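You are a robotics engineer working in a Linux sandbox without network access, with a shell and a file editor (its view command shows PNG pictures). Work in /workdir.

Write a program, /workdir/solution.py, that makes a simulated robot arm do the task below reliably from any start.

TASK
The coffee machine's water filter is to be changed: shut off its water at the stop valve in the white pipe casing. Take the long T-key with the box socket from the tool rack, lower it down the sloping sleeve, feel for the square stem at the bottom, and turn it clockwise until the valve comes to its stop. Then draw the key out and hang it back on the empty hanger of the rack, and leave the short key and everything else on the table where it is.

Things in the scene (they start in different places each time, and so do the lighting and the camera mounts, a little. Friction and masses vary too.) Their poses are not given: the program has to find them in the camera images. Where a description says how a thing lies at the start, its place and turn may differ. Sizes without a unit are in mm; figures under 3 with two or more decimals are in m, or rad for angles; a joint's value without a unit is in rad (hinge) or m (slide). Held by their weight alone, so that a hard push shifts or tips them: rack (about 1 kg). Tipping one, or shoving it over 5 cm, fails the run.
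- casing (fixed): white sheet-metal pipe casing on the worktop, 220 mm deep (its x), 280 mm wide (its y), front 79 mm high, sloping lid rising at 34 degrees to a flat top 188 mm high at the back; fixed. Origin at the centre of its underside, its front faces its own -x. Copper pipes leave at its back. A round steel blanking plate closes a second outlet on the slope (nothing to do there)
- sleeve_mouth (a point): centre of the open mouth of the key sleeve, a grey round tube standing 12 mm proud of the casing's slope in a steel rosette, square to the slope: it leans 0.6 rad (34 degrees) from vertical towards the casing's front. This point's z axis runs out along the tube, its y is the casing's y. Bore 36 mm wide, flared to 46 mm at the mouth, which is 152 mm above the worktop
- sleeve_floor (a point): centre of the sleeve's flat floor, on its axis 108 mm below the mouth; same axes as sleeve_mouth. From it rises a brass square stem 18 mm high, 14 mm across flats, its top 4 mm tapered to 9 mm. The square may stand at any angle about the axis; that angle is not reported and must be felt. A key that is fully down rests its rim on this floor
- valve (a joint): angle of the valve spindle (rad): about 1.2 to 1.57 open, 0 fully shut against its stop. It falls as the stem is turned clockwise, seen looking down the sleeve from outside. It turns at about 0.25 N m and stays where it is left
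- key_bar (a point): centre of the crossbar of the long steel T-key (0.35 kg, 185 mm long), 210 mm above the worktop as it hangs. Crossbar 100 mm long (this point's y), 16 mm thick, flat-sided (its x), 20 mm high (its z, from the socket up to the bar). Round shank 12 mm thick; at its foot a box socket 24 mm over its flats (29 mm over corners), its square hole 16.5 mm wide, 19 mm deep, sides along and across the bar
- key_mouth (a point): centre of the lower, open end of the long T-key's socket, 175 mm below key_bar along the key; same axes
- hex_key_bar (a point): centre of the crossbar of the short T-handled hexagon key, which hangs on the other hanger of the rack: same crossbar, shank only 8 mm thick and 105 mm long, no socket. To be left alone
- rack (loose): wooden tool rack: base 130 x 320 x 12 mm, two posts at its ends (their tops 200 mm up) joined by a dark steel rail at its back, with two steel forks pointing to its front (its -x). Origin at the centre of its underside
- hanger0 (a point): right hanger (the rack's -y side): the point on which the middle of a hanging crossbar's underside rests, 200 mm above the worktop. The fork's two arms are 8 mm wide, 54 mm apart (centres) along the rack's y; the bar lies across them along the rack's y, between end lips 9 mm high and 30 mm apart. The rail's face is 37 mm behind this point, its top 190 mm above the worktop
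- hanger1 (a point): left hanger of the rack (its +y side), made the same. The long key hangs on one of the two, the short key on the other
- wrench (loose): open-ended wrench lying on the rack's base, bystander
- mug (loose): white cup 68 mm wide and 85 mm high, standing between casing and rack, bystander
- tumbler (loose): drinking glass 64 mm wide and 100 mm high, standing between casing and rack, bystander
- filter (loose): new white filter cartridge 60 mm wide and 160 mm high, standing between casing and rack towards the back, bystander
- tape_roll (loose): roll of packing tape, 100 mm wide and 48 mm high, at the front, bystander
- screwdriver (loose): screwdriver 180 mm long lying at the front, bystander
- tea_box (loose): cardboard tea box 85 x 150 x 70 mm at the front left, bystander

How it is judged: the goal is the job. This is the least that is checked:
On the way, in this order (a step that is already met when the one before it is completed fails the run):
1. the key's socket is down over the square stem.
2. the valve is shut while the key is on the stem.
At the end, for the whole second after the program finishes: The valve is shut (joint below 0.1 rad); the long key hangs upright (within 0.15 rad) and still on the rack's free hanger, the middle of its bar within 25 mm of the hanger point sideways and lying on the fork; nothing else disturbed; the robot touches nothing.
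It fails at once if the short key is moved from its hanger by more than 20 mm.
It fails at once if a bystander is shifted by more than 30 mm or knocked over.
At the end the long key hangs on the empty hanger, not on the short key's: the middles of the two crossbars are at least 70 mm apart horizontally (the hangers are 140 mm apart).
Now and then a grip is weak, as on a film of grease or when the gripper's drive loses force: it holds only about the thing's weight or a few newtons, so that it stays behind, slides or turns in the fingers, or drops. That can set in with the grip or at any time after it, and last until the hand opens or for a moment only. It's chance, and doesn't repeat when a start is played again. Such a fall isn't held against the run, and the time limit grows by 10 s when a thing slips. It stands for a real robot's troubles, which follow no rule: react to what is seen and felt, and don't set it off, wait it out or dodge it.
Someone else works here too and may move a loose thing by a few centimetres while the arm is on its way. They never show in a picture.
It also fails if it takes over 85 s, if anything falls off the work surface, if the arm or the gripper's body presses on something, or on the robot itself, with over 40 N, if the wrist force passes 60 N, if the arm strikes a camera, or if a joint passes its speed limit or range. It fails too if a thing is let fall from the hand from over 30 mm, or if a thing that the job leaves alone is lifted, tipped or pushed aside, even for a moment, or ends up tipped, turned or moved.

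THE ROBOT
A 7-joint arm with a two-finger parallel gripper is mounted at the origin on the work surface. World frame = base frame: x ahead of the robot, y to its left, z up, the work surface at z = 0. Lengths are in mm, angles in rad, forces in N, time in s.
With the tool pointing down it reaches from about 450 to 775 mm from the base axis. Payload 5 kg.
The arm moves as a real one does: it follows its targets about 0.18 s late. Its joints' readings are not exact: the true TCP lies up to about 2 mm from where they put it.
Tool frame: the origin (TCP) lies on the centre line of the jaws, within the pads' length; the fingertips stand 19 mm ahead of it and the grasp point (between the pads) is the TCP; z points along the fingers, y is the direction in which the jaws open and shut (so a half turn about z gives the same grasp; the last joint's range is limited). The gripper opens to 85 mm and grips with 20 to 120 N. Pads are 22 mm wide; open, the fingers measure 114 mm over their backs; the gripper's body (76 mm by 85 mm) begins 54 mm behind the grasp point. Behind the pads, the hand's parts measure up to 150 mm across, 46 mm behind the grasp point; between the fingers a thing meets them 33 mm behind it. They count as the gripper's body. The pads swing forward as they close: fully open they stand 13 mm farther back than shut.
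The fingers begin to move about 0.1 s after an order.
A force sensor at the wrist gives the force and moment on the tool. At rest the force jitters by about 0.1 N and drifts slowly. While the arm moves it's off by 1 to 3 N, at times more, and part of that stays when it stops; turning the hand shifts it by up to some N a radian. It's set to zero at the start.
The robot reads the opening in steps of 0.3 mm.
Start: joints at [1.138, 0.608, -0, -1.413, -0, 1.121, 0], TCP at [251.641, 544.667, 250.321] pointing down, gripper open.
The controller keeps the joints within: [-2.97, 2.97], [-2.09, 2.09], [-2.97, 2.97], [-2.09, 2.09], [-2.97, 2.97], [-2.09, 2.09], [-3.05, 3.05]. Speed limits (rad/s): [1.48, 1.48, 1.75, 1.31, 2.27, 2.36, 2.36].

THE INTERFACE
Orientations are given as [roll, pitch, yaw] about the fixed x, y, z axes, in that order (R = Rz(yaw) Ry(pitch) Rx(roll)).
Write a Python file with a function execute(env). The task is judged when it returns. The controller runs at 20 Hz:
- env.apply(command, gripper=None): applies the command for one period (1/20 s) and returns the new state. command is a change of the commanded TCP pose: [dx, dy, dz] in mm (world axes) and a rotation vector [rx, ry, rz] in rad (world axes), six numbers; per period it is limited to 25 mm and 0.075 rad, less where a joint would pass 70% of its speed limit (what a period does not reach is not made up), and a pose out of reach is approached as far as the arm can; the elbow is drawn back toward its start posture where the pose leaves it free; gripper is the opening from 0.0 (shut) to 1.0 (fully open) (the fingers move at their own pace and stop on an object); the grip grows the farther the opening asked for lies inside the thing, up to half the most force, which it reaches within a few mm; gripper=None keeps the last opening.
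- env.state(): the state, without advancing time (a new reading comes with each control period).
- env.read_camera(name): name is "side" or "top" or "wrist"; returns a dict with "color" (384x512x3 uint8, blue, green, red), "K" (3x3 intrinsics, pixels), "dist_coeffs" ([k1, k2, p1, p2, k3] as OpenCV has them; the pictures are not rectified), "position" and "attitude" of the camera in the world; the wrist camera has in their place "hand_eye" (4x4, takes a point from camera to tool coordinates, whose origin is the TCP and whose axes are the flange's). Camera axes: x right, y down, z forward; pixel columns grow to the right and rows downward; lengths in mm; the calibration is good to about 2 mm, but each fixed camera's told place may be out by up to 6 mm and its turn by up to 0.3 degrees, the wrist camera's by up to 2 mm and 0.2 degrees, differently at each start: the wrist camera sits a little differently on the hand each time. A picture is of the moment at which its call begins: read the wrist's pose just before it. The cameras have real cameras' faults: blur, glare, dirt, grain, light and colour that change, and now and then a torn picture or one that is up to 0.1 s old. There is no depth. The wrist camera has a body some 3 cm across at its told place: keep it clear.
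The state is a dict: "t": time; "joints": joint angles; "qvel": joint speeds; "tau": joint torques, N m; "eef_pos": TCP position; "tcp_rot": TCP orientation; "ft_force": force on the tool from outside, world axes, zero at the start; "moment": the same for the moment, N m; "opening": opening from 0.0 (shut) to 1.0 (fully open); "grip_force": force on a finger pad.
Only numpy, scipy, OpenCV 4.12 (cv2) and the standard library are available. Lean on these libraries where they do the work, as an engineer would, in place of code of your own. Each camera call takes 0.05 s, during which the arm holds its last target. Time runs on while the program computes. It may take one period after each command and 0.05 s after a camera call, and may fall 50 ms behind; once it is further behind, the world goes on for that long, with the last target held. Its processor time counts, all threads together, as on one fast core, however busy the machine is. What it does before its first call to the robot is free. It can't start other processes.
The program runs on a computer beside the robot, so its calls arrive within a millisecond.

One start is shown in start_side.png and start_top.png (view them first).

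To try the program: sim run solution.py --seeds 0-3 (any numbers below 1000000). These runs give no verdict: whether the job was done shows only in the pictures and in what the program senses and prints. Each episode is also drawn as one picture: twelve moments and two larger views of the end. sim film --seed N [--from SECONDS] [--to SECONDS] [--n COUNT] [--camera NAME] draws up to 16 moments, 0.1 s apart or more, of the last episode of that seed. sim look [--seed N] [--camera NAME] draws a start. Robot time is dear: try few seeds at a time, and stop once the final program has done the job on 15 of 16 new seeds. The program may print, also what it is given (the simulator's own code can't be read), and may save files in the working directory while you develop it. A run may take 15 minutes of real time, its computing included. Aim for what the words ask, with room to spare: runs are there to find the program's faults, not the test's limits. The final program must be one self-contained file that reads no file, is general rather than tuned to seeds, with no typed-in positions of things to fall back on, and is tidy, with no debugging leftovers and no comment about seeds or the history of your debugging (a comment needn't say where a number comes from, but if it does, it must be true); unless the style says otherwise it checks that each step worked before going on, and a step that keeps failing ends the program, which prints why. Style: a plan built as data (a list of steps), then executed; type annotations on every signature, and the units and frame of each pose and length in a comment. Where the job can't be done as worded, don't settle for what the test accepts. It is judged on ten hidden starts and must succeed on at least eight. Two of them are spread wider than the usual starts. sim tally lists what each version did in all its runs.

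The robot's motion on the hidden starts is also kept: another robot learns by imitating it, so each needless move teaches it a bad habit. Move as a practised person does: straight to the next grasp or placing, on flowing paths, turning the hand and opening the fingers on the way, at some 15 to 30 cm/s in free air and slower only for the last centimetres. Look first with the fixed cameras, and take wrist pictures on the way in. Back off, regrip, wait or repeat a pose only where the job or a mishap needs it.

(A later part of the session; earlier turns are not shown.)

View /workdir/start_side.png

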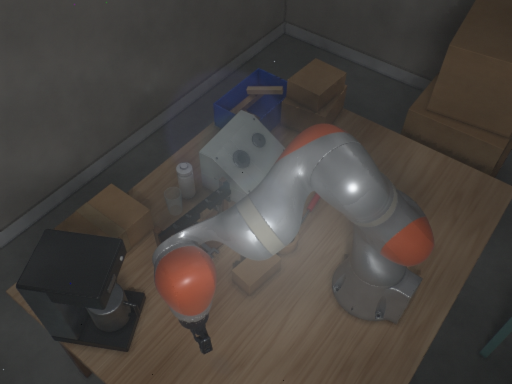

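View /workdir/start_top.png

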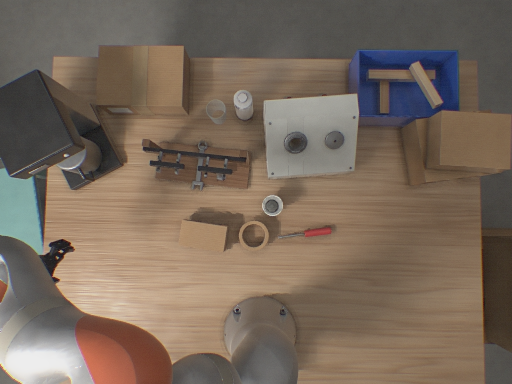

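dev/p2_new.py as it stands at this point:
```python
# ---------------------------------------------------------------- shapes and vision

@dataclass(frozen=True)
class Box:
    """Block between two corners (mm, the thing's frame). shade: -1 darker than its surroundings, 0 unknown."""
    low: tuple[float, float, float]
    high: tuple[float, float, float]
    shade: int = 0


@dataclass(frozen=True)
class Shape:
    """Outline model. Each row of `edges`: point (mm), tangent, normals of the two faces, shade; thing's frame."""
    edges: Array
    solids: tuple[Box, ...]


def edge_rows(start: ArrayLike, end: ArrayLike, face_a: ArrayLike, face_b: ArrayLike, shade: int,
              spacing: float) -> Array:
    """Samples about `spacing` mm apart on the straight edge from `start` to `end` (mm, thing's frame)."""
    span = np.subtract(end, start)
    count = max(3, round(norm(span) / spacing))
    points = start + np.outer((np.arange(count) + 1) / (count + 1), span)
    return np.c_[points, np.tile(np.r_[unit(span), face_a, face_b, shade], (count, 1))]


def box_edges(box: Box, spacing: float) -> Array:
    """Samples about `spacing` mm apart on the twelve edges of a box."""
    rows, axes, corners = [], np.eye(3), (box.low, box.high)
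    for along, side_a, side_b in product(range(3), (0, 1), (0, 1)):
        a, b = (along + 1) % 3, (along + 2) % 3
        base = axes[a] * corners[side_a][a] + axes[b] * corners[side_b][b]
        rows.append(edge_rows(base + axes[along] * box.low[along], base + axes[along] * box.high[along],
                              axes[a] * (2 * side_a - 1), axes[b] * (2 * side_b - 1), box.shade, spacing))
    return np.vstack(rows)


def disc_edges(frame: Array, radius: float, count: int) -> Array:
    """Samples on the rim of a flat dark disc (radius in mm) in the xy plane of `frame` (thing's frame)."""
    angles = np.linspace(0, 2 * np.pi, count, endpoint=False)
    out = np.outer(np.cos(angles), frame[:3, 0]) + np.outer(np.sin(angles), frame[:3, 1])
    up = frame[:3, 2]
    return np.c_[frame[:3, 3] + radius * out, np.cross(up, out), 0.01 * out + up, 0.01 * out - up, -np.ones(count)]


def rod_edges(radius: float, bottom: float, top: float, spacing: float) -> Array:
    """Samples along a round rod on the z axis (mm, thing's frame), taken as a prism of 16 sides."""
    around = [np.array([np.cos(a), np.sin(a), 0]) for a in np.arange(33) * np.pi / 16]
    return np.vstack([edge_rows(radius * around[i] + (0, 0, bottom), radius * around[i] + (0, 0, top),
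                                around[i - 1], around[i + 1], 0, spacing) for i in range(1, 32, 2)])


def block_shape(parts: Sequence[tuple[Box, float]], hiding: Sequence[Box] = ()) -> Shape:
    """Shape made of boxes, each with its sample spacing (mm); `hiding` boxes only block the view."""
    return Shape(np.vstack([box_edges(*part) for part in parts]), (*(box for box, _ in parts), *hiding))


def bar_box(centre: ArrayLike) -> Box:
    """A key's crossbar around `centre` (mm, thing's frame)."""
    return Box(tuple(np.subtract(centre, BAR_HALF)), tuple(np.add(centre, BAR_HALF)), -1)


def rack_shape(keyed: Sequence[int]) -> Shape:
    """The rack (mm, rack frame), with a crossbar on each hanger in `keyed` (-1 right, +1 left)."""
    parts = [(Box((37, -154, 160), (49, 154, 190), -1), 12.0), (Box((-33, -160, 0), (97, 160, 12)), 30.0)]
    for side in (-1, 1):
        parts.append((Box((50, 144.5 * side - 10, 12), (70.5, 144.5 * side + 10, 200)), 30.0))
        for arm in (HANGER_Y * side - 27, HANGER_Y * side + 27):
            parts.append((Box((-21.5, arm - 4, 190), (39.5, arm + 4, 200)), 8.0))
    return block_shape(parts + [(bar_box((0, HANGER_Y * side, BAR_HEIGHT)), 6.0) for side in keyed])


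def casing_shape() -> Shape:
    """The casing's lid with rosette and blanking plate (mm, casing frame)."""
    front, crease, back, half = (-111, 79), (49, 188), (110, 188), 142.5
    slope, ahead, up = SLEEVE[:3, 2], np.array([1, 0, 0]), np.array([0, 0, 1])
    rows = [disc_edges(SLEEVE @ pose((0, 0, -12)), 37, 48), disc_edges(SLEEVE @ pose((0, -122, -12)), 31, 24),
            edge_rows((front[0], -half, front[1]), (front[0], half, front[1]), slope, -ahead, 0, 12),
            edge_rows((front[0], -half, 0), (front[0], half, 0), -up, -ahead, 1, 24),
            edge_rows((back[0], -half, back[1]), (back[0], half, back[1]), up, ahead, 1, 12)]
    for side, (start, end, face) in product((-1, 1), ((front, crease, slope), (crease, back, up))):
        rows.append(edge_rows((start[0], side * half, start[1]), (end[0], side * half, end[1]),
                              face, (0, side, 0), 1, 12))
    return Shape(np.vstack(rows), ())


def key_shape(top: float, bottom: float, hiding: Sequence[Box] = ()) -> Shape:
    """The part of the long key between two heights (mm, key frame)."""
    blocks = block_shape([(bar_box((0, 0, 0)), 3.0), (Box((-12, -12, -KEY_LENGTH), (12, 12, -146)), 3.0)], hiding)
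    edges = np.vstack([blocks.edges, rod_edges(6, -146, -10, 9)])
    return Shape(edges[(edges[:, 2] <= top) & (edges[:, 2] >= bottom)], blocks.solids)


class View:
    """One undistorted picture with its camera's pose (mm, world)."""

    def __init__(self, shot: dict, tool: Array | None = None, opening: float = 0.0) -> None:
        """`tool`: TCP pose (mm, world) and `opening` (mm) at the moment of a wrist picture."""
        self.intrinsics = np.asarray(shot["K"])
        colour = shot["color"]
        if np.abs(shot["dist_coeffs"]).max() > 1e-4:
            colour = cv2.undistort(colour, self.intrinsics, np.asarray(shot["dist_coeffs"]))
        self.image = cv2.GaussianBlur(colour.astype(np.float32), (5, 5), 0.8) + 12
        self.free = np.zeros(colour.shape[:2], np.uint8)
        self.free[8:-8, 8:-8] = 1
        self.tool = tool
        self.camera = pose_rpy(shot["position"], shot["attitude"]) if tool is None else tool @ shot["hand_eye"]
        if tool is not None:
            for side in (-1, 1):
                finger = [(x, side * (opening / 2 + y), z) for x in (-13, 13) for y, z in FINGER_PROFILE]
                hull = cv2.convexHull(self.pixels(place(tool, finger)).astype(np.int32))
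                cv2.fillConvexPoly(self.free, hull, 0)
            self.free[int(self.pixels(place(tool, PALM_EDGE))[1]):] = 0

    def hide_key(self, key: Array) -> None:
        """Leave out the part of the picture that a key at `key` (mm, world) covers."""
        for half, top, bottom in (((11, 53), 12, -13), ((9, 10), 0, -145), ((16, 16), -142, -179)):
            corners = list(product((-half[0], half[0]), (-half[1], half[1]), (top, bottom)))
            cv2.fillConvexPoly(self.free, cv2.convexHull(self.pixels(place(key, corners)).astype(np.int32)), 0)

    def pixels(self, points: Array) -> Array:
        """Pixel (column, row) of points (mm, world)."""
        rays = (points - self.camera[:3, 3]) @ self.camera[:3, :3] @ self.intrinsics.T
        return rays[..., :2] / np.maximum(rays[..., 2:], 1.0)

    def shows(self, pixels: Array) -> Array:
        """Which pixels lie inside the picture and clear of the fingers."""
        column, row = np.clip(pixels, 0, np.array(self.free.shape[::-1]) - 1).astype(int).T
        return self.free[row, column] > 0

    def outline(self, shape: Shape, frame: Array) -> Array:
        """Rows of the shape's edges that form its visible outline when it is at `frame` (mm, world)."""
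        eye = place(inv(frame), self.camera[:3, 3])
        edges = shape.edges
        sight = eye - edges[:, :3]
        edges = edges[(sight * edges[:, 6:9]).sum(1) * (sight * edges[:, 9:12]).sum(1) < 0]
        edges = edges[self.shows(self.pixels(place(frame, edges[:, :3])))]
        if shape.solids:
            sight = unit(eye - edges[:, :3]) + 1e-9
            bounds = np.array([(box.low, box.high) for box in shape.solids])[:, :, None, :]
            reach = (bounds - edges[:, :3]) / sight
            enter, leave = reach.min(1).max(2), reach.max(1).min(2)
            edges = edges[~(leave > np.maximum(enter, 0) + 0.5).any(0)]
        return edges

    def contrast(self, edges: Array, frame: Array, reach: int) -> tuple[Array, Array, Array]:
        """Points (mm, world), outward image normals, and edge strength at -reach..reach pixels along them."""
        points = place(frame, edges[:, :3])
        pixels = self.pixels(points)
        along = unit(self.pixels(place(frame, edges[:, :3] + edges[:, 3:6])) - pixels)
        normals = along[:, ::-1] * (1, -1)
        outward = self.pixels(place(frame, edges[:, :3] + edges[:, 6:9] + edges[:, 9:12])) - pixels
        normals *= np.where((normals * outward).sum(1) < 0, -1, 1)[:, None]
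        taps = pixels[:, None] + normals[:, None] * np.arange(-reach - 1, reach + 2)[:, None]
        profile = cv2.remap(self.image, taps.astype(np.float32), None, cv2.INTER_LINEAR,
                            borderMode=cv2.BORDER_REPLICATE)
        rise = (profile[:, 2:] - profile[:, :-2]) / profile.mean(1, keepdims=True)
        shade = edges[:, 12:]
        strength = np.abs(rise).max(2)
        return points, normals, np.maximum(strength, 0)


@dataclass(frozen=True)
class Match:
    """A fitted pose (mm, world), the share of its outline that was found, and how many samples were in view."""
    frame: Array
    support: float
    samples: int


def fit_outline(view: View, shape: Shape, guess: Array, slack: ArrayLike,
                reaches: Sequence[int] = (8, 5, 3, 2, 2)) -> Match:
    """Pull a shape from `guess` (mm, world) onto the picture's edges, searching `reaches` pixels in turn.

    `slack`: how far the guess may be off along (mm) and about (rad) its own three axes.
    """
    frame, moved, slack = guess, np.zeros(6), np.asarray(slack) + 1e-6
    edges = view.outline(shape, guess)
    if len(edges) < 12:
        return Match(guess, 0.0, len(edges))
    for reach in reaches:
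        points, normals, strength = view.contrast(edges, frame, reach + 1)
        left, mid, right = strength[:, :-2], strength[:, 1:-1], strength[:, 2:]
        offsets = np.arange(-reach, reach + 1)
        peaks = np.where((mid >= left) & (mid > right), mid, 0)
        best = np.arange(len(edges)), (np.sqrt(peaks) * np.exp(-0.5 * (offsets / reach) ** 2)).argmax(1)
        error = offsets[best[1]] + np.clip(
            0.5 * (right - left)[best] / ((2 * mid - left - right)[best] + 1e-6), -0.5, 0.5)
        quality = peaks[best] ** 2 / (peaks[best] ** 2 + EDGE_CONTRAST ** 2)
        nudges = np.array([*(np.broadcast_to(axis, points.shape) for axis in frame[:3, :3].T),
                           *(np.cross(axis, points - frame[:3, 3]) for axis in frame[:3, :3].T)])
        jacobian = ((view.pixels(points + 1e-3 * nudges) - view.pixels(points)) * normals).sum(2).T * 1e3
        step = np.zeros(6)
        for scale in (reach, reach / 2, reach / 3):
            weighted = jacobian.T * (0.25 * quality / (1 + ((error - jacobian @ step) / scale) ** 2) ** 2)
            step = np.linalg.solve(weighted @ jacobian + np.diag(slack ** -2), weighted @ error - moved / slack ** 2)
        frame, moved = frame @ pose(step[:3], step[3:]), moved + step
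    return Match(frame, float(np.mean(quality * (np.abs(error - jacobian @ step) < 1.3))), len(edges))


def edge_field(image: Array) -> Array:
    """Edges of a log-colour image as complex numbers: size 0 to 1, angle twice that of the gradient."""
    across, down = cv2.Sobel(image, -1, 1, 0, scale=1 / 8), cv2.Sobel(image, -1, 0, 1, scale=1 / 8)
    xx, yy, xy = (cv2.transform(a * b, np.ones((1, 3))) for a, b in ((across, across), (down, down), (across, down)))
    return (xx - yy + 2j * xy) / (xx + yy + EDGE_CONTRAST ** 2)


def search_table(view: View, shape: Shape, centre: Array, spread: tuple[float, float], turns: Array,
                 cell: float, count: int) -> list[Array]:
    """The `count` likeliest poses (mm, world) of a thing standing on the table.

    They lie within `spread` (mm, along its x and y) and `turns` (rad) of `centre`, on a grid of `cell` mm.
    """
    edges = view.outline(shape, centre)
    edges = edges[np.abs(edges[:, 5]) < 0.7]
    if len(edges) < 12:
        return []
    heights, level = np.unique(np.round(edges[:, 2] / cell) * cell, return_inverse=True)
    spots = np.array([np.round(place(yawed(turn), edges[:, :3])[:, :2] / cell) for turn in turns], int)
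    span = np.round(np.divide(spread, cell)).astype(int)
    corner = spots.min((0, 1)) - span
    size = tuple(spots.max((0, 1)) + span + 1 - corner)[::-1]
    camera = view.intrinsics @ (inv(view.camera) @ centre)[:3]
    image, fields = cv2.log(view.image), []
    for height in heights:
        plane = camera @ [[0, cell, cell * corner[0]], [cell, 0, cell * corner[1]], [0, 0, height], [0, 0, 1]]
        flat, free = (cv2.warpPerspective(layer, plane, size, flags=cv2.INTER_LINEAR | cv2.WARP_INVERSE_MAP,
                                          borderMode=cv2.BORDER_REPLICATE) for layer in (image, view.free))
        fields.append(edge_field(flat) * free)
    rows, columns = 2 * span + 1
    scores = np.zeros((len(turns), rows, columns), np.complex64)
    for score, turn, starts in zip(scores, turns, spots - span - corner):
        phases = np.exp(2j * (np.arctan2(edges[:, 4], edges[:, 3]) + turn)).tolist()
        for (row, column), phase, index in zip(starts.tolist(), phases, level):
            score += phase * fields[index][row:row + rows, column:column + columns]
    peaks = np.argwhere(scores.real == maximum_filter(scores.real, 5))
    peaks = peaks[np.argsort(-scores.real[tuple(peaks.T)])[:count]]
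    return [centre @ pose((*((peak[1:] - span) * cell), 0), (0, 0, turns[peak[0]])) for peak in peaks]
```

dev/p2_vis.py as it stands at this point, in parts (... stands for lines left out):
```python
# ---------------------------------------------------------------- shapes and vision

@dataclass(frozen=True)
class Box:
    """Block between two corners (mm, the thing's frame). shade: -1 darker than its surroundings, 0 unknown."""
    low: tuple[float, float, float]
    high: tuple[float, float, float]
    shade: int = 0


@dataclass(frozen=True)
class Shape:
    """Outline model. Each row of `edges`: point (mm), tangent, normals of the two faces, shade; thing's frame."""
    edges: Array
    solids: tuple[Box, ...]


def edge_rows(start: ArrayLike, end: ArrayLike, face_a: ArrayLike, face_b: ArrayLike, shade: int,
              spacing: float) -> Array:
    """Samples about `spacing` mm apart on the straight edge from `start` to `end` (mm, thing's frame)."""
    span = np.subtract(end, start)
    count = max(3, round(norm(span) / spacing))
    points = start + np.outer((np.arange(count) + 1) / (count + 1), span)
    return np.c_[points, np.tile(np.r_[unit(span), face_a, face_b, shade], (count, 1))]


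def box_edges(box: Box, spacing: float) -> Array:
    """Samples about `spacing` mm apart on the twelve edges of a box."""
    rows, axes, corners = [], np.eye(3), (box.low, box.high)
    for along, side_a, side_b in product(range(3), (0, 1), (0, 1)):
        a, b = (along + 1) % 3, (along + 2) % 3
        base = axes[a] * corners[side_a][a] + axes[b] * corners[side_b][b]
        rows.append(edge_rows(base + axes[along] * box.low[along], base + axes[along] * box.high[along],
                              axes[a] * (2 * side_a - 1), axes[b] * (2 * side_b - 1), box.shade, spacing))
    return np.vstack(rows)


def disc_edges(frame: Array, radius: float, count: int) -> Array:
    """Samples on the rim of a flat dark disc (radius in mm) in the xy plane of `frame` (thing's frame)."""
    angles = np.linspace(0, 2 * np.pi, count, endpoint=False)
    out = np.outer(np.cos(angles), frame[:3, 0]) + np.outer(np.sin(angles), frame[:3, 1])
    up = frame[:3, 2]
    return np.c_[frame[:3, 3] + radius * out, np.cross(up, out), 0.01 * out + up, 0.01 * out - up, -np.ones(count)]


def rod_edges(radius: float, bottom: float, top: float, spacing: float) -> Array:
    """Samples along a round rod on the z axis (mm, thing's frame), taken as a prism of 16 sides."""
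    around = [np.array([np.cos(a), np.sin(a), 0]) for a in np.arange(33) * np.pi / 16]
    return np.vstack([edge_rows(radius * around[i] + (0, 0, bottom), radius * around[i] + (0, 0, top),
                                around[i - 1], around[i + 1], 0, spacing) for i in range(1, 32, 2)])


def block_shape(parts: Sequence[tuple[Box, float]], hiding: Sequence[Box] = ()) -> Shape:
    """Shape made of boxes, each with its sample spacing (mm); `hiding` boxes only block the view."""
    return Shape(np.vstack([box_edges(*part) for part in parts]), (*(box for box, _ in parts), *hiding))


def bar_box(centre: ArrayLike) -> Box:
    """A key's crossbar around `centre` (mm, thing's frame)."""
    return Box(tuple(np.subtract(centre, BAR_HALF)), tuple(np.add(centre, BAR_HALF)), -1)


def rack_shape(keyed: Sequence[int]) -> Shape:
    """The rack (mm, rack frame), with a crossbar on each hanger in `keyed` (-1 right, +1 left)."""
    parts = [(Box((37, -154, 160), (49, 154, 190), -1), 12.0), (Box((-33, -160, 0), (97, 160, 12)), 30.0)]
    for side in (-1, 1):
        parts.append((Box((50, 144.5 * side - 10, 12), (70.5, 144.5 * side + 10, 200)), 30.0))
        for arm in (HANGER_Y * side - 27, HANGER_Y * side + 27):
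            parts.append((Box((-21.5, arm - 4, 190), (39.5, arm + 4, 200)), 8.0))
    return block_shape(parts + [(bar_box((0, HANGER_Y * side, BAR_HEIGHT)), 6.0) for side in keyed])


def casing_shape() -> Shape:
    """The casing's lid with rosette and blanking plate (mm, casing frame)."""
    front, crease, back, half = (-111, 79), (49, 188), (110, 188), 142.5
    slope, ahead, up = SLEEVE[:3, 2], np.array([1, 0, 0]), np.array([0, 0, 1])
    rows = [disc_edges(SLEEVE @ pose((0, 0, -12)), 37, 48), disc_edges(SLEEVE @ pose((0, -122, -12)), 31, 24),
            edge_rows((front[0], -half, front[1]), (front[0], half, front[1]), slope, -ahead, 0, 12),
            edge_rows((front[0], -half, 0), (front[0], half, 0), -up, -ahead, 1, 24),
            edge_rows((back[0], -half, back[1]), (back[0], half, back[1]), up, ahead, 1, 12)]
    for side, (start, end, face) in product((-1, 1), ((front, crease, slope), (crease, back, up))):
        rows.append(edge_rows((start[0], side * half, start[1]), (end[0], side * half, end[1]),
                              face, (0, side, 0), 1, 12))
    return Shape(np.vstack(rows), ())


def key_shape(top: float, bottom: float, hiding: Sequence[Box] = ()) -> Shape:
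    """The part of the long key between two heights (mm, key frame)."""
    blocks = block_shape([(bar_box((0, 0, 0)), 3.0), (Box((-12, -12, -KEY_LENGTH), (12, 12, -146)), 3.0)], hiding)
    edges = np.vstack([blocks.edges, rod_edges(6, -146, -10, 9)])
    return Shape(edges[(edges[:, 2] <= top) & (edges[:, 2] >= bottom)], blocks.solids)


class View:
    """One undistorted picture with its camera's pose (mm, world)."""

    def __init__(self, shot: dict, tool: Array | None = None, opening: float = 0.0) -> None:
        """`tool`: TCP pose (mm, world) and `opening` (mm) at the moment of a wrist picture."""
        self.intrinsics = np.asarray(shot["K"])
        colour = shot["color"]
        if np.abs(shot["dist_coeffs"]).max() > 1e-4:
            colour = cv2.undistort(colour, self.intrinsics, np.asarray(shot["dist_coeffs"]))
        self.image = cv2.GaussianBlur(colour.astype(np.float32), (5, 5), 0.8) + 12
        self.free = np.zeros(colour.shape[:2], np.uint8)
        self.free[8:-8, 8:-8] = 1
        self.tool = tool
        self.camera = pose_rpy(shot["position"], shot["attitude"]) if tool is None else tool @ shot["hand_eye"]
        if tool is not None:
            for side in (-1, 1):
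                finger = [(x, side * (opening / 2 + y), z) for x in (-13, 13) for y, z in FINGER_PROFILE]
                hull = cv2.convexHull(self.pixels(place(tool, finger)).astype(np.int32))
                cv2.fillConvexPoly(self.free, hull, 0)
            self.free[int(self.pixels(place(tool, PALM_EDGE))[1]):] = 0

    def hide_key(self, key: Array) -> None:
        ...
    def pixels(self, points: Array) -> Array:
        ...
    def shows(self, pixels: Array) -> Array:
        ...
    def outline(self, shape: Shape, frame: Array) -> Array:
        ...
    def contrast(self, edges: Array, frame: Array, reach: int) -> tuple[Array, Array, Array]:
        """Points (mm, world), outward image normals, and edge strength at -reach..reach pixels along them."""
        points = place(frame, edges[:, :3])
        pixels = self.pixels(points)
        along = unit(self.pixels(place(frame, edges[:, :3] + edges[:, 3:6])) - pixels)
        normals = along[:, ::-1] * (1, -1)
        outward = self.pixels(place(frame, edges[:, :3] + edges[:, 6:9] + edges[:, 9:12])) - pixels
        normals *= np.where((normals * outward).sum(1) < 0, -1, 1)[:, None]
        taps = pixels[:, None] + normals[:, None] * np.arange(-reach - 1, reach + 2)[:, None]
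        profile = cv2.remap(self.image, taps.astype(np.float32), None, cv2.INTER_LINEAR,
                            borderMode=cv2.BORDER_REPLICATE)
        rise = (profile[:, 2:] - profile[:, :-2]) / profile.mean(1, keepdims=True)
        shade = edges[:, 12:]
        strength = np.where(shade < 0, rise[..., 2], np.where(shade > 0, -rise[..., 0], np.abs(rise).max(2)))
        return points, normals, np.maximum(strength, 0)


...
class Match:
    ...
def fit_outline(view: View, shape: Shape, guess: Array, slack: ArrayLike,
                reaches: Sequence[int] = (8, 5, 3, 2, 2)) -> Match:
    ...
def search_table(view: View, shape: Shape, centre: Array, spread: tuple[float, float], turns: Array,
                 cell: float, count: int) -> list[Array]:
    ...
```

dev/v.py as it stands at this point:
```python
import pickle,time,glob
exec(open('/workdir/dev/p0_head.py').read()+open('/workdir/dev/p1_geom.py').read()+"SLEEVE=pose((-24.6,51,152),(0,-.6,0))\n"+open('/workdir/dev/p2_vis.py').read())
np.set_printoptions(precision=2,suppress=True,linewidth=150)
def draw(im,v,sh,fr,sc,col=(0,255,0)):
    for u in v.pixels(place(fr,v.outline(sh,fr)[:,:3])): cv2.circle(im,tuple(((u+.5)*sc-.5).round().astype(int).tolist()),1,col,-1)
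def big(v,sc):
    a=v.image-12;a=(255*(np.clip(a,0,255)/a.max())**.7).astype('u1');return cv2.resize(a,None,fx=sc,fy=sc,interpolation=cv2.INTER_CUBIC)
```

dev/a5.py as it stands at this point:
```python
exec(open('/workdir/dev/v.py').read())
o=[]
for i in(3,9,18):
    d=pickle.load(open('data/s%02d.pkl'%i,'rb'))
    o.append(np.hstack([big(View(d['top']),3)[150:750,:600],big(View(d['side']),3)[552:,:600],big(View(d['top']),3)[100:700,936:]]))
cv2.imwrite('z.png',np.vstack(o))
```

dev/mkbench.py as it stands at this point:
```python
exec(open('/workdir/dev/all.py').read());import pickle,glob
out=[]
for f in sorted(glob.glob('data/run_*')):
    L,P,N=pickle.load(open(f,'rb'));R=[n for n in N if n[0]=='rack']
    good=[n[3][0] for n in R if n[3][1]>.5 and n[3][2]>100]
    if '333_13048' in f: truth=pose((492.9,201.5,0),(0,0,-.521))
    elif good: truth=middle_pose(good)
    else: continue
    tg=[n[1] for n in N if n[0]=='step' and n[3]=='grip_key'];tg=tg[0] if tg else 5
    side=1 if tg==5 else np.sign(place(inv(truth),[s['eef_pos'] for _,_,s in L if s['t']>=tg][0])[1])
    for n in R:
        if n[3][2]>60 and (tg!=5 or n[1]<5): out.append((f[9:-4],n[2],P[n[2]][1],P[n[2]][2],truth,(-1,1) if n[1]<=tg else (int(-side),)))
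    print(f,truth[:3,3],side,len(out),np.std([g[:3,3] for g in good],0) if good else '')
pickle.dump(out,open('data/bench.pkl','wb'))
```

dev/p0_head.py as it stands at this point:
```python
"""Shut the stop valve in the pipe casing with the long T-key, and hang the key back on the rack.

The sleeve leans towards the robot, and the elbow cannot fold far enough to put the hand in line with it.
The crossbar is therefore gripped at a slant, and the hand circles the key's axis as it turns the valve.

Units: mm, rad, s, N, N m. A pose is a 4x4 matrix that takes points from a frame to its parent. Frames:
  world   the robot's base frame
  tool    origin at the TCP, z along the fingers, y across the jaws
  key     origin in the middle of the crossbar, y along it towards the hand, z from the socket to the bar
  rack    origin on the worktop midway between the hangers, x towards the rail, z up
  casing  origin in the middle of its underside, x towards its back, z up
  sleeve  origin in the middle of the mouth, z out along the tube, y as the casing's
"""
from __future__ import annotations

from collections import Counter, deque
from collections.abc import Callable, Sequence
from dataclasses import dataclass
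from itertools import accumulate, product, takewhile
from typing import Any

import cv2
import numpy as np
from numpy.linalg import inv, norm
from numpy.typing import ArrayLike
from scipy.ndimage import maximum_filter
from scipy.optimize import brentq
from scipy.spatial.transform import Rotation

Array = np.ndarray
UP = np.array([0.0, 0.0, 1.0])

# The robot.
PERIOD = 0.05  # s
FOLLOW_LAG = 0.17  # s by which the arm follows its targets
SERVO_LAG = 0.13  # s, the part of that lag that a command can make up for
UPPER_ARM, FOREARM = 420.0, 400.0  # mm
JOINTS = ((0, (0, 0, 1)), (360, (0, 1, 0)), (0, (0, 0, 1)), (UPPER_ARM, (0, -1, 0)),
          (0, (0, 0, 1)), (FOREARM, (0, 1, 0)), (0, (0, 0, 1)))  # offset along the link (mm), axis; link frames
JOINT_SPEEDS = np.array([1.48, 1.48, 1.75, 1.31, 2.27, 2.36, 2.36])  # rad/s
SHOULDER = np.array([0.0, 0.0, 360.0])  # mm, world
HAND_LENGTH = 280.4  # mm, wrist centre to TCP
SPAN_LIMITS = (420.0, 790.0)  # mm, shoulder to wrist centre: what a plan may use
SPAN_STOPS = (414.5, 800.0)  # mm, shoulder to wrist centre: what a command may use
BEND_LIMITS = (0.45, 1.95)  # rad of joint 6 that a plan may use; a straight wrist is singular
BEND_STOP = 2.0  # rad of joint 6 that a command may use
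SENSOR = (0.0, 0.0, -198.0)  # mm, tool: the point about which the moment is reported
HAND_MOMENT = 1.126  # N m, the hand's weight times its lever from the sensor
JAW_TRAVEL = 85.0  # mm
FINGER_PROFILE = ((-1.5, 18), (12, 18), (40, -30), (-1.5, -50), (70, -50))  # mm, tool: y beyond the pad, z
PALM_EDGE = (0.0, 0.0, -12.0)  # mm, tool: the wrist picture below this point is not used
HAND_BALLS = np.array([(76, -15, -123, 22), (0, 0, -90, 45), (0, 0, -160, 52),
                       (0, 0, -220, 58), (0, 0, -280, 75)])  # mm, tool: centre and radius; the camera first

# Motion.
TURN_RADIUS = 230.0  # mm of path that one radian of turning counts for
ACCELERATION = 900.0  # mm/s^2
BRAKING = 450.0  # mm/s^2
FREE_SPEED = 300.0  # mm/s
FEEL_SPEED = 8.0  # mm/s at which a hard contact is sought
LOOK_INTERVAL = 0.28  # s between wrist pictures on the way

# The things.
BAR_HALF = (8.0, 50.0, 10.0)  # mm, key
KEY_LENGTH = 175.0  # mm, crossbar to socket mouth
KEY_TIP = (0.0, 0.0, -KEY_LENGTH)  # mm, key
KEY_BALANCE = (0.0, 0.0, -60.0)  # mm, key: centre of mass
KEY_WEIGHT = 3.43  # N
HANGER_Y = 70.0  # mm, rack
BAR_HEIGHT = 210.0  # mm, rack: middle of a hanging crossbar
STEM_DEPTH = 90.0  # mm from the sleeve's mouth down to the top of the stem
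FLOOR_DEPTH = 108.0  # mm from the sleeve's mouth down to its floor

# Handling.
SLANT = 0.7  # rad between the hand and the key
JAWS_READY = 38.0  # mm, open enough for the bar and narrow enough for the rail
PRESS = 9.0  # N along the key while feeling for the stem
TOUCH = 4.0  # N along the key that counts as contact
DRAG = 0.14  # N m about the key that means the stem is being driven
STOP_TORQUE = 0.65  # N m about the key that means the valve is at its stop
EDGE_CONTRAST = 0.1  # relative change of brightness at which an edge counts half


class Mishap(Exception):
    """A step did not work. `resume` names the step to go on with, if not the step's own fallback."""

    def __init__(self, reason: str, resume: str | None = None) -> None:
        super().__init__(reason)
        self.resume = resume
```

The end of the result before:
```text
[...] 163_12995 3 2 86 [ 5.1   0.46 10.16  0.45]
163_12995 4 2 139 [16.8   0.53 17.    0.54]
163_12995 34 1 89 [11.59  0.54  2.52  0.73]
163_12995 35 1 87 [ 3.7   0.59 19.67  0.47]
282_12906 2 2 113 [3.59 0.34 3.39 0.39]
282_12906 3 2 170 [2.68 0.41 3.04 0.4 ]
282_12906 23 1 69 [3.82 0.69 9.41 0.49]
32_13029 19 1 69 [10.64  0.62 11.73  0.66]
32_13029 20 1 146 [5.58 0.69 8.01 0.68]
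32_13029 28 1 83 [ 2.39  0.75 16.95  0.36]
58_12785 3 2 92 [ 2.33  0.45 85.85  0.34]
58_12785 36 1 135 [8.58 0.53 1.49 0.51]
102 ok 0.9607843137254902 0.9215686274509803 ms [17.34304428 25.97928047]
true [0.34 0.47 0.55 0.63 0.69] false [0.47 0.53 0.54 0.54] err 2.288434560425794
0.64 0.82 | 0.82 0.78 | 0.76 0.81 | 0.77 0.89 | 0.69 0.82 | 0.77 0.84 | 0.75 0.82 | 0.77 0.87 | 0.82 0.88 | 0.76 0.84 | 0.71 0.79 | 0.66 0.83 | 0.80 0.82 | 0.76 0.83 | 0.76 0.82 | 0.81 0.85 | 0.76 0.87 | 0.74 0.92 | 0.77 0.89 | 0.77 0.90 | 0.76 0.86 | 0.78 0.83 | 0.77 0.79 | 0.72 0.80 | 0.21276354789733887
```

```bash
cd /workdir; python3 - <<'E'
s=open('dev/p2_new.py').read()
A=s.replace('''            parts.append((Box((-21.5, arm - 4, 190), (39.5, arm + 4, 200)), 8.0))
''','''            parts.append((Box((-21.5, arm - 4, 190), (39.5, arm + 4, 200)), 5.0))
''').replace("(bar_box((0, HANGER_Y * side, BAR_HEIGHT)), 6.0)","(bar_box((0, HANGER_Y * side, BAR_HEIGHT)), 8.0)")
open('dev/vA.py','w').write(A)
B=A.replace("edges = edges[(sight * edges[:, 6:9]).sum(1) * (sight * edges[:, 9:12]).sum(1) < 0]","a,b=(sight * edges[:, 6:9]).sum(1),(sight * edges[:, 9:12]).sum(1);edges = edges[(a*b<0)|((a>0)&(b>0)&(edges[:,2]>185)&(len(shape.solids)>3))]")
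open('dev/vB.py','w').write(B)
C=A.replace("    return block_shape(parts + [(bar","            parts+=[(Box((x-3,arm-4,200),(x+3,arm+4,209)),50.) for x in(-18,18)]\n    return block_shape(parts + [(bar").replace("count = max(3,","count = max(1 if spacing>40 else 3,")
open('dev/vC.py','w').write(C)
E
for v in A B C; do python3 dev/bench.py dev/v$v.py > f$v.txt & done; wait; cat fA.txt fB.txt fC.txt | cut -c1-150
```

```text
163_12995 3 2 83 [4.56 0.48 9.87 0.48]
163_12995 4 2 137 [16.76  0.56 16.91  0.57]
282_12906 2 2 111 [4.63 0.36 3.55 0.38]
282_12906 23 1 77 [10.92  0.48  3.23  0.73]
32_13029 19 1 74 [10.59  0.64  8.88  0.62]
32_13029 21 1 212 [ 5.7   0.64 11.49  0.46]
32_13029 28 1 95 [ 2.35  0.76 17.15  0.4 ]
58_12785 3 2 90 [ 4.31  0.4  83.17  0.29]
58_12785 34 1 188 [8.23 0.57 8.51 0.55]
58_12785 36 1 155 [8.65 0.54 8.59 0.55]
102 ok 0.9509803921568627 0.9215686274509803 ms [17.01307297 25.4483223 ]
true [0.36 0.45 0.56 0.63 0.69] false [0.48 0.56 0.57 0.57] err 2.1861072444982907
0.64 0.82 | 0.81 0.78 | 0.77 0.81 | 0.76 0.89 | 0.71 0.82 | 0.79 0.84 | 0.75 0.82 | 0.77 0.87 | 0.81 0.88 | 0.76 0.84 | 0.71 0.79 | 0.67 0.83 | 0.79 0
163_12995 4 2 172 [17.06  0.49 17.06  0.51]
282_12906 2 2 203 [18.48  0.31 73.45  0.27]
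282_12906 3 2 241 [2.15 0.38 2.18 0.38]
32_13029 19 1 92 [10.75  0.73  9.23  0.72]
32_13029 20 1 202 [8.22 0.69 8.42 0.7 ]
32_13029 28 1 131 [ 2.58  0.65 10.98  0.36]
58_12785 3 2 122 [ 5.57  0.36 84.98  0.29]
58_12785 4 2 212 [3.89 0.39 8.54 0.29]
58_12785 5 2 246 [3.84 0.4  2.63 0.46]
102 ok 0.9607843137254902 0.9313725490196079 ms [20.02835274 30.85327148]
true [0.36 0.46 0.53 0.6  0.66] false [0.31 0.49 0.51 0.51] err 2.2345029614877983
0.64 0.82 | 0.79 0.78 | 0.79 0.81 | 0.75 0.89 | 0.70 0.82 | 0.74 0.84 | 0.76 0.82 | 0.72 0.87 | 0.82 0.88 | 0.74 0.84 | 0.71 0.79 | 0.67 0.83 | 0.79 0
163_12995 4 2 142 [16.72  0.54 16.86  0.54]
163_12995 35 1 96 [ 1.28  0.53 12.55  0.46]
282_12906 2 2 117 [4.31 0.34 5.37 0.39]
282_12906 3 2 181 [2.91 0.39 1.8  0.4 ]
282_12906 21 1 145 [1.53 0.63 8.64 0.48]
32_13029 19 1 71 [10.59  0.64  8.45  0.6 ]
32_13029 28 1 106 [ 2.41  0.68 15.38  0.33]
58_12785 3 2 96 [ 2.23  0.41 83.72  0.27]
58_12785 34 1 215 [8.48 0.55 8.41 0.53]
58_12785 36 1 168 [8.5  0.52 8.43 0.53]
102 ok 0.9607843137254902 0.9215686274509803 ms [18.37694645 29.69527245]
true [0.34 0.45 0.55 0.62 0.67] false [0.46 0.54 0.54 0.54] err 2.1361903217320144
0.63 0.82 | 0.79 0.78 | 0.74 0.81 | 0.75 0.89 | 0.71 0.82 | 0.80 0.84 | 0.74 0.82 | 0.75 0.87 | 0.78 0.88 | 0.74 0.84 | 0.70 0.79 | 0.66 0.83 | 0.78 0
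```

```bash
cd /workdir; python3 - <<'E'
s=open('dev/vA.py').read()
def R(a,b,n=1):
    global s
    assert a in s,a
    s=s.replace(a,b)
R(''' (mm, the thing's frame). shade: -1 darker than its surroundings, 0 unknown."""''',''' (mm, the thing's frame)."""''')
R("    shade: int = 0\n","")
R("normals of the two faces, shade; thing's frame","normals of its two faces; thing's frame")
R("face_b: ArrayLike, shade: int,\n              spacing: float)","face_b: ArrayLike, spacing: float)")
R("face_b, shade]","face_b]");R("box.shade, ","");R(", -np.ones(count)]","]");R("flat dark disc","flat disc")
R("around[i + 1], 0, spacing","around[i + 1], spacing");R("BAR_HALF)), -1)","BAR_HALF)))");R("190), -1), 12.0","190)), 12.0")
R("-ahead, 0, 12","-ahead, 12");R("-ahead, 1, 24","-ahead, 24");R("ahead, 1, 12","ahead, 12");R("0), 1, 12))","0), 12))")
R('''        outward = self.pixels(place(frame, edges[:, :3] + edges[:, 6:9] + edges[:, 9:12])) - pixels
        normals *= np.where((normals * outward).sum(1) < 0, -1, 1)[:, None]
''','')
R('''        shade = edges[:, 12:]
        strength = np.abs(rise).max(2)
        return points, normals, np.maximum(strength, 0)''','''        return points, normals, np.abs(rise).max(2)''')
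R("outward image normals","normals in the picture")
a=s.index("def key_shape");b=s.index("class View")
s=s[:a]+'''def key_shape(length: float) -> Shape:
    """The long key from its crossbar down to `length` mm below it (mm, key frame).

    The edges across it are sampled most densely: only they tell how far it has slid in the fingers.
    """
    boxes = (bar_box((0, 0, 0)), SOCKET_BOX)
    fine, coarse = (np.vstack([box_edges(box, spacing) for box in boxes]) for spacing in (1.3, 4.5))
    edges = np.vstack([fine[fine[:, 3] > 0.5], coarse[coarse[:, 3] < 0.5], rod_edges(6, SOCKET_BOX.high[2], -10, 12)])
    return Shape(edges[edges[:, 2] >= -length], boxes)


'''+s[b:]
R('''def edge_rows(''','''SOCKET_BOX = Box((-12, -12, -KEY_LENGTH), (12, 12, -146))  # mm, key


def edge_rows(''')
R("def block_shape(parts: Sequence[tuple[Box, float]], hiding: Sequence[Box] = ())","def block_shape(parts: Sequence[tuple[Box, float]])")
R("; `hiding` boxes only block the view.",".");R("(*(box for box, _ in parts), *hiding))","tuple(box for box, _ in parts))")
R("def edge_field(",'''def best_fit(view: View, shape: Shape, guesses: Iterable[Array], slack: ArrayLike,
             reaches: Sequence[int] = (8, 5, 3, 2, 2)) -> Match:
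    """The best supported of the fits from several guesses (mm, world); the rest as in fit_outline."""
    return max((fit_outline(view, shape, guess, slack, reaches) for guess in guesses),
               key=lambda match: match.support * min(match.samples, 40), default=Match(np.eye(4), 0.0, 0))


def edge_field(''')
open('dev/p2_vis.py','w').write(s)
E
sed -i 's/import Callable, Sequence/import Callable, Iterable, Sequence/' dev/p0_head.py
cat > dev/hb.py <<'E'
exec(''.join(open('/workdir/dev/'+f).read() for f in('p0_head.py','p1_geom.py','p2_vis.py')));import pickle,glob,time
cv2.setNumThreads(1);np.set_printoptions(precision=2,suppress=True)
KEY=key_shape(175);rng=np.random.default_rng(0);tr=[];fa=[];wi=[]
for f in sorted(glob.glob('data/run_*')):
    L,P,N=pickle.load(open(f,'rb'));H=[n for n in N if n[0]=='held']
    if not H: continue
    truth=middle_pose([n[4] for n in H]);row=[]
    for n in H:
        _,s,c=P[n[2]];v=View(c,pose_rpy(s['eef_pos'],s['tcp_rot']),s['opening']*85);K=v.tool@truth
        err=lambda m:max(norm(place(m.frame,p)-place(K,p)) for p in((0,0,0),KEY_TIP))
        m=fit_outline(v,KEY,K,(1.5,3,3,.03,0,0),(8,5,3,2));tr.append((m.support,err(m)));row.append(m.support)
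        for k in range(3):
            g=K@pose((0,rng.uniform(-4,4),rng.uniform(0,22)*(k!=1)),(rng.uniform(-.3,.3)*(k>0),0,0))
            m=fit_outline(v,KEY,g,(1.5,3,3,.03,0,0),(8,5,3,2));fa.append((m.support,err(m),k))
        t=time.time();m=best_fit(v,KEY,[g@pose((0,0,-z),(a,0,0)) for z in(0,7,14,21) for a in np.arange(-.35,.36,.07)],(1.5,4,4,.04,0,0),(8,4,2));wi.append((m.support,err(m),time.time()-t))
    print(f,np.array(row))
tr,fa,wi=map(np.array,(tr,fa,wi));pc=[0,5,25,50,75,95,100]
print(np.percentile(tr,pc,axis=0).T)
for k in range(3):print('false',np.percentile(fa[(fa[:,1]>8)&(fa[:,2]==k),0],pc))
print('wide',np.percentile(wi,pc,axis=0).T,(wi[:,1]<6).mean(),(wi[wi[:,0]>.65,1]<6).mean())
E
python3 dev/hb.py
```

```text
data/run_163_12995.pkl [0.63 0.57 0.63 0.58 0.6  0.6  0.62 0.64 0.65 0.63 0.59 0.58 0.65 0.61
 0.69 0.55 0.57 0.5  0.56 0.64 0.65 0.6  0.63 0.63 0.56 0.61 0.59]
data/run_165_13057.pkl [0.71 0.67 0.65 0.55 0.6  0.68 0.62 0.58 0.63 0.68 0.63 0.69 0.69]
data/run_22_12930.pkl [0.6  0.58 0.68 0.69 0.69 0.63 0.64 0.62 0.59 0.7  0.69 0.66 0.62 0.55
 0.58 0.58 0.53 0.6  0.63 0.56 0.54 0.61 0.62 0.57 0.55 0.51 0.59]
data/run_282_12906.pkl [0.71 0.66 0.71 0.67 0.67 0.64 0.67 0.64 0.65 0.51 0.66 0.73 0.57 0.63
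 0.67 0.67 0.65 0.64 0.63 0.76]
data/run_32_13029.pkl [0.57 0.5  0.58 0.62 0.63 0.64 0.65 0.71 0.59 0.61 0.5  0.7  0.57 0.63
 0.64 0.63 0.65 0.61 0.62 0.61 0.65 0.57]
data/run_58_12785.pkl [0.57 0.56 0.55 0.61 0.63 0.58 0.64 0.69 0.61 0.54 0.52 0.61 0.52 0.45
 0.37 0.45 0.59 0.6  0.6  0.59 0.61 0.45 0.56 0.58 0.55]
data/run_69_12835.pkl [0.57 0.56 0.64 0.59 0.59 0.54 0.59 0.58 0.61 0.52 0.55 0.57 0.67 0.63
 0.57 0.59 0.57 0.59 0.59 0.59 0.68 0.65 0.64 0.53 0.52]
[[0.37 0.51 0.57 0.61 0.64 0.69 0.76]
 [0.1  0.28 0.51 0.9  1.35 2.18 3.7 ]]
false [0.2  0.33 0.39 0.45 0.52 0.62 0.69]
false [0.14 0.21 0.34 0.42 0.51 0.62 0.68]
false [0.12 0.24 0.33 0.42 0.5  0.59 0.73]
wide [[ 0.45  0.54  0.63  0.66  0.69  0.73  0.78]
 [ 0.91  1.53  5.12 17.07 22.6  34.88 75.61]
 [ 0.05  0.05  0.06  0.06  0.06  0.06  0.07]] 0.2830188679245283 0.31
```

```bash
cd /workdir; cat > dev/hb2.py <<'E'
exec(''.join(open('/workdir/dev/'+f).read() for f in('p0_head.py','p1_geom.py','p2_vis.py')));import pickle,glob,time
KEY=key_shape(175);ims=[]
for f in sorted(glob.glob('data/run_*')):
    L,P,N=pickle.load(open(f,'rb'));H=[n for n in N if n[0]=='held']
    if not H: continue
    truth=middle_pose([n[4] for n in H]);acc=0
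    for n in H:
        _,s,c=P[n[2]];v=View(c,pose_rpy(s['eef_pos'],s['tcp_rot']),s['opening']*85);K=v.tool@truth
        acc=acc+abs(edge_field(cv2.log(v.image)))/len(H)
    K=fit_outline(v,KEY,K,(3,.1,.1,0,0,0)).frame
    im=cv2.cvtColor(cv2.resize((acc*255).astype('u1'),None,fx=3.5,fy=3.5,interpolation=cv2.INTER_CUBIC),8)
    for u in v.pixels(place(K,v.outline(KEY,K)[:,:3])): cv2.circle(im,tuple(((u+.5)*3.5-.5).round().astype(int).tolist()),2,(0,0,255),-1)
    ims.append(im[:1150,860:1220])
cv2.imwrite('z.png',np.hstack(ims[:5]))
E
python3 dev/hb2.py
```

View /workdir/z.png

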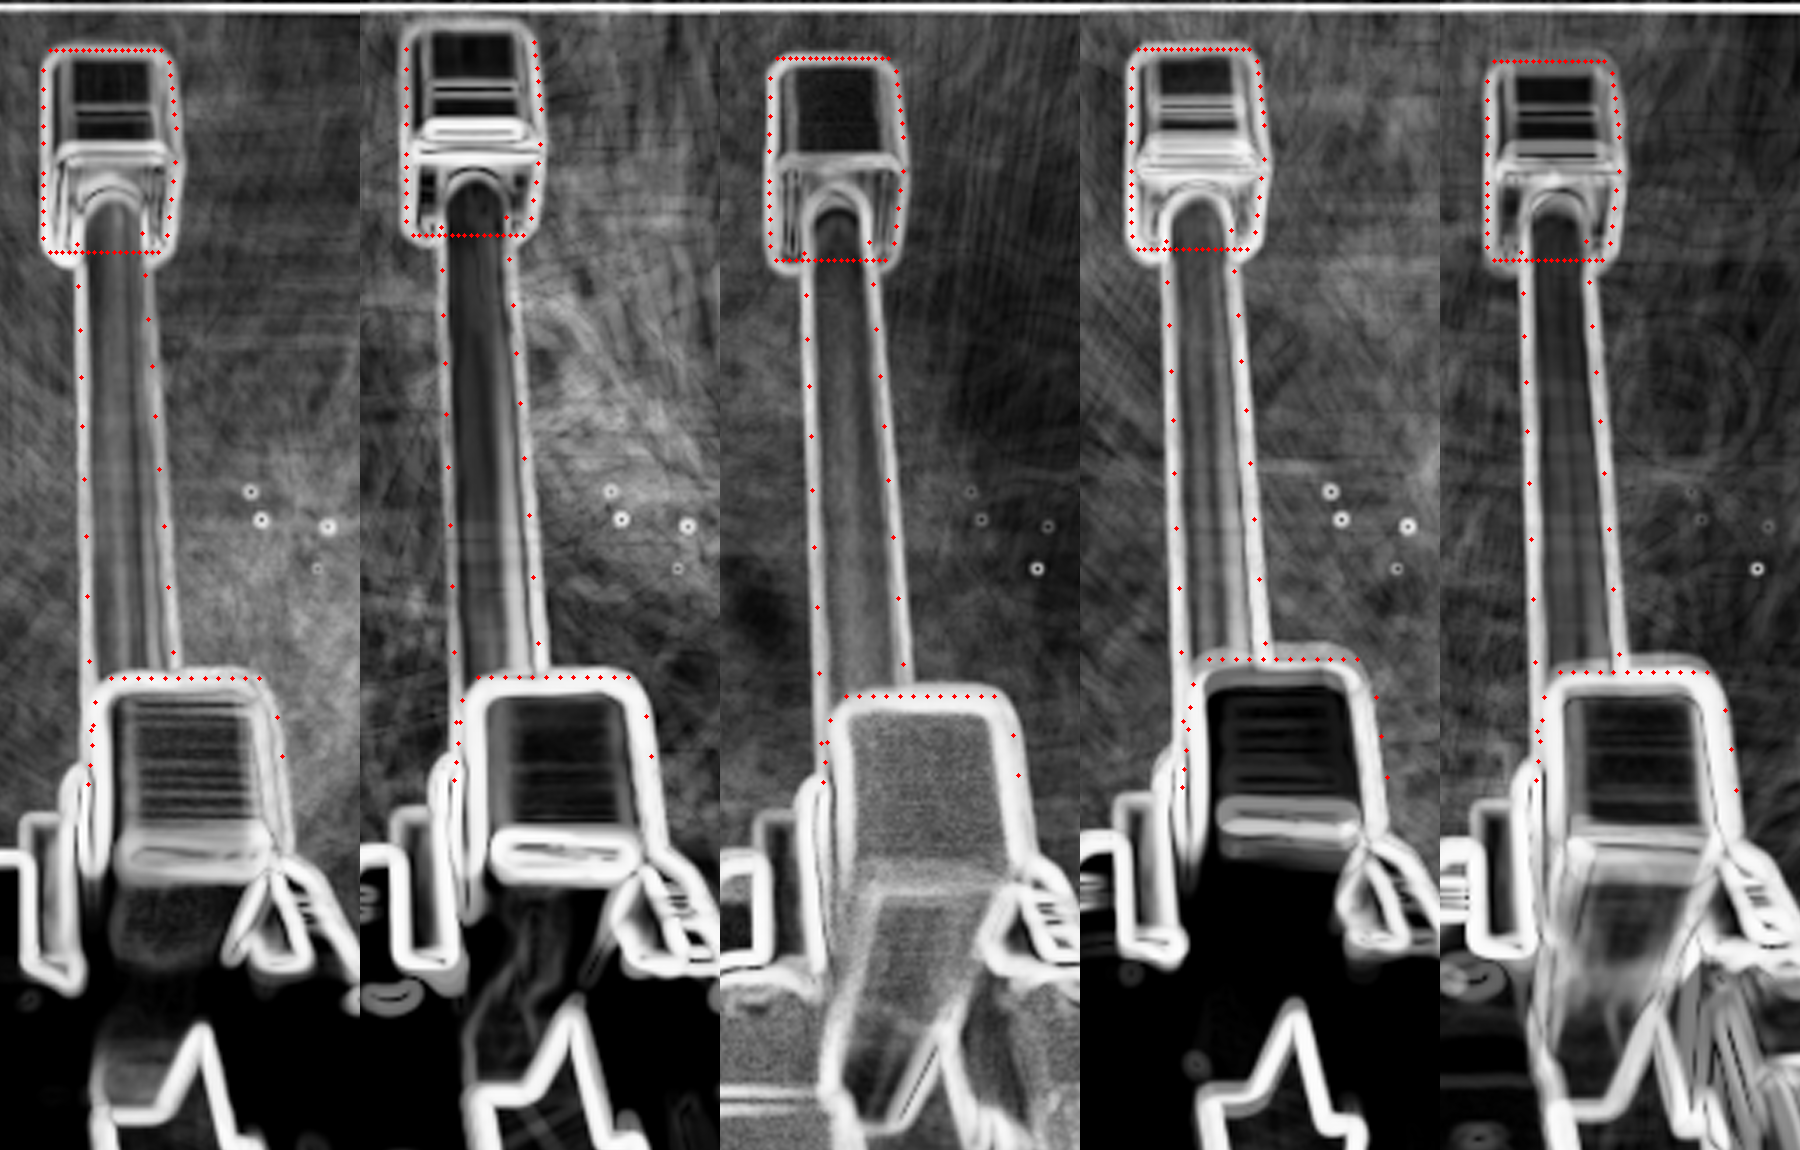

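```bash
cd /workdir; python3 - <<'E'
s=open('dev/p2_vis.py').read()
def R(a,b,n=1):
    global s
    assert a in s,a
    s=s.replace(a,b)
a=s.index("    boxes = (bar_box((0, 0, 0)), SOCKET_BOX)");b=s.index("class View")
s=s[:a]+'''    boxes, shoulder = (bar_box((0, 0, 0)), SOCKET_BOX), SOCKET_BOX.high[2]
    fine, coarse = (np.vstack([box_edges(box, spacing) for box in boxes]) for spacing in (1.2, 3.5))
    fine = fine[(fine[:, 3] > 0.5) & (np.abs(fine[:, 0]) < 10)]
    fine[fine[:, 2] == shoulder, 6:12] = np.r_[UP, -UP]  # the socket's shoulder shows from any side
    edges = np.vstack([fine, coarse[coarse[:, 3] < 0.5], rod_edges(6, shoulder + 20, -10, 10)])
    return Shape(edges[edges[:, 2] >= -length], (*boxes, Box((-5.6, -2, shoulder), (5.6, 2, -10))))


@cache
def undistortion(intrinsics: tuple[float, ...], coefficients: tuple[float, ...], size: tuple[int, int]) -> tuple:
    """Maps that undistort a camera's pictures of `size` pixels."""
    matrix = np.reshape(intrinsics, (3, 3))
    return cv2.initUndistortRectifyMap(matrix, np.array(coefficients), None, matrix, size, cv2.CV_16SC2)


'''+s[b:]
R("(12, 12, -146)","(12, 12, -145)")
R('''        colour = shot["color"]
        if np.abs(shot["dist_coeffs"]).max() > 1e-4:
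            colour = cv2.undistort(colour, self.intrinsics, np.asarray(shot["dist_coeffs"]))
''','''        maps = undistortion(tuple(self.intrinsics.flat), tuple(shot["dist_coeffs"]), shot["color"].shape[1::-1])
        colour = cv2.remap(shot["color"], *maps, cv2.INTER_LINEAR, borderMode=cv2.BORDER_REPLICATE)
''')
R("[8:-8, 8:-8]","[4:-4, 4:-4]")
R("match.support * min(match.samples, 40)","match.support * match.samples ** 0.5")
open('dev/p2_vis.py','w').write(s)
E
sed -i 's/^from itertools/from functools import cache\nfrom itertools/' dev/p0_head.py; python3 dev/hb.py | tail -8
```

```text
[[0.38 0.55 0.64 0.71 0.75 0.8  0.85]
 [0.2  0.35 0.6  0.88 1.38 2.83 3.19]]
false [0.26 0.34 0.41 0.46 0.53 0.66 0.78]
false [0.14 0.22 0.34 0.42 0.5  0.59 0.73]
false [0.17 0.21 0.33 0.42 0.49 0.6  0.68]
wide [[ 0.38  0.55  0.65  0.7   0.75  0.8   0.83]
 [ 0.35  0.93  1.86  3.68  5.56  9.13 24.94]
 [ 0.05  0.05  0.06  0.06  0.07  0.07  0.08]] 0.7924528301886793 0.8099173553719008
```

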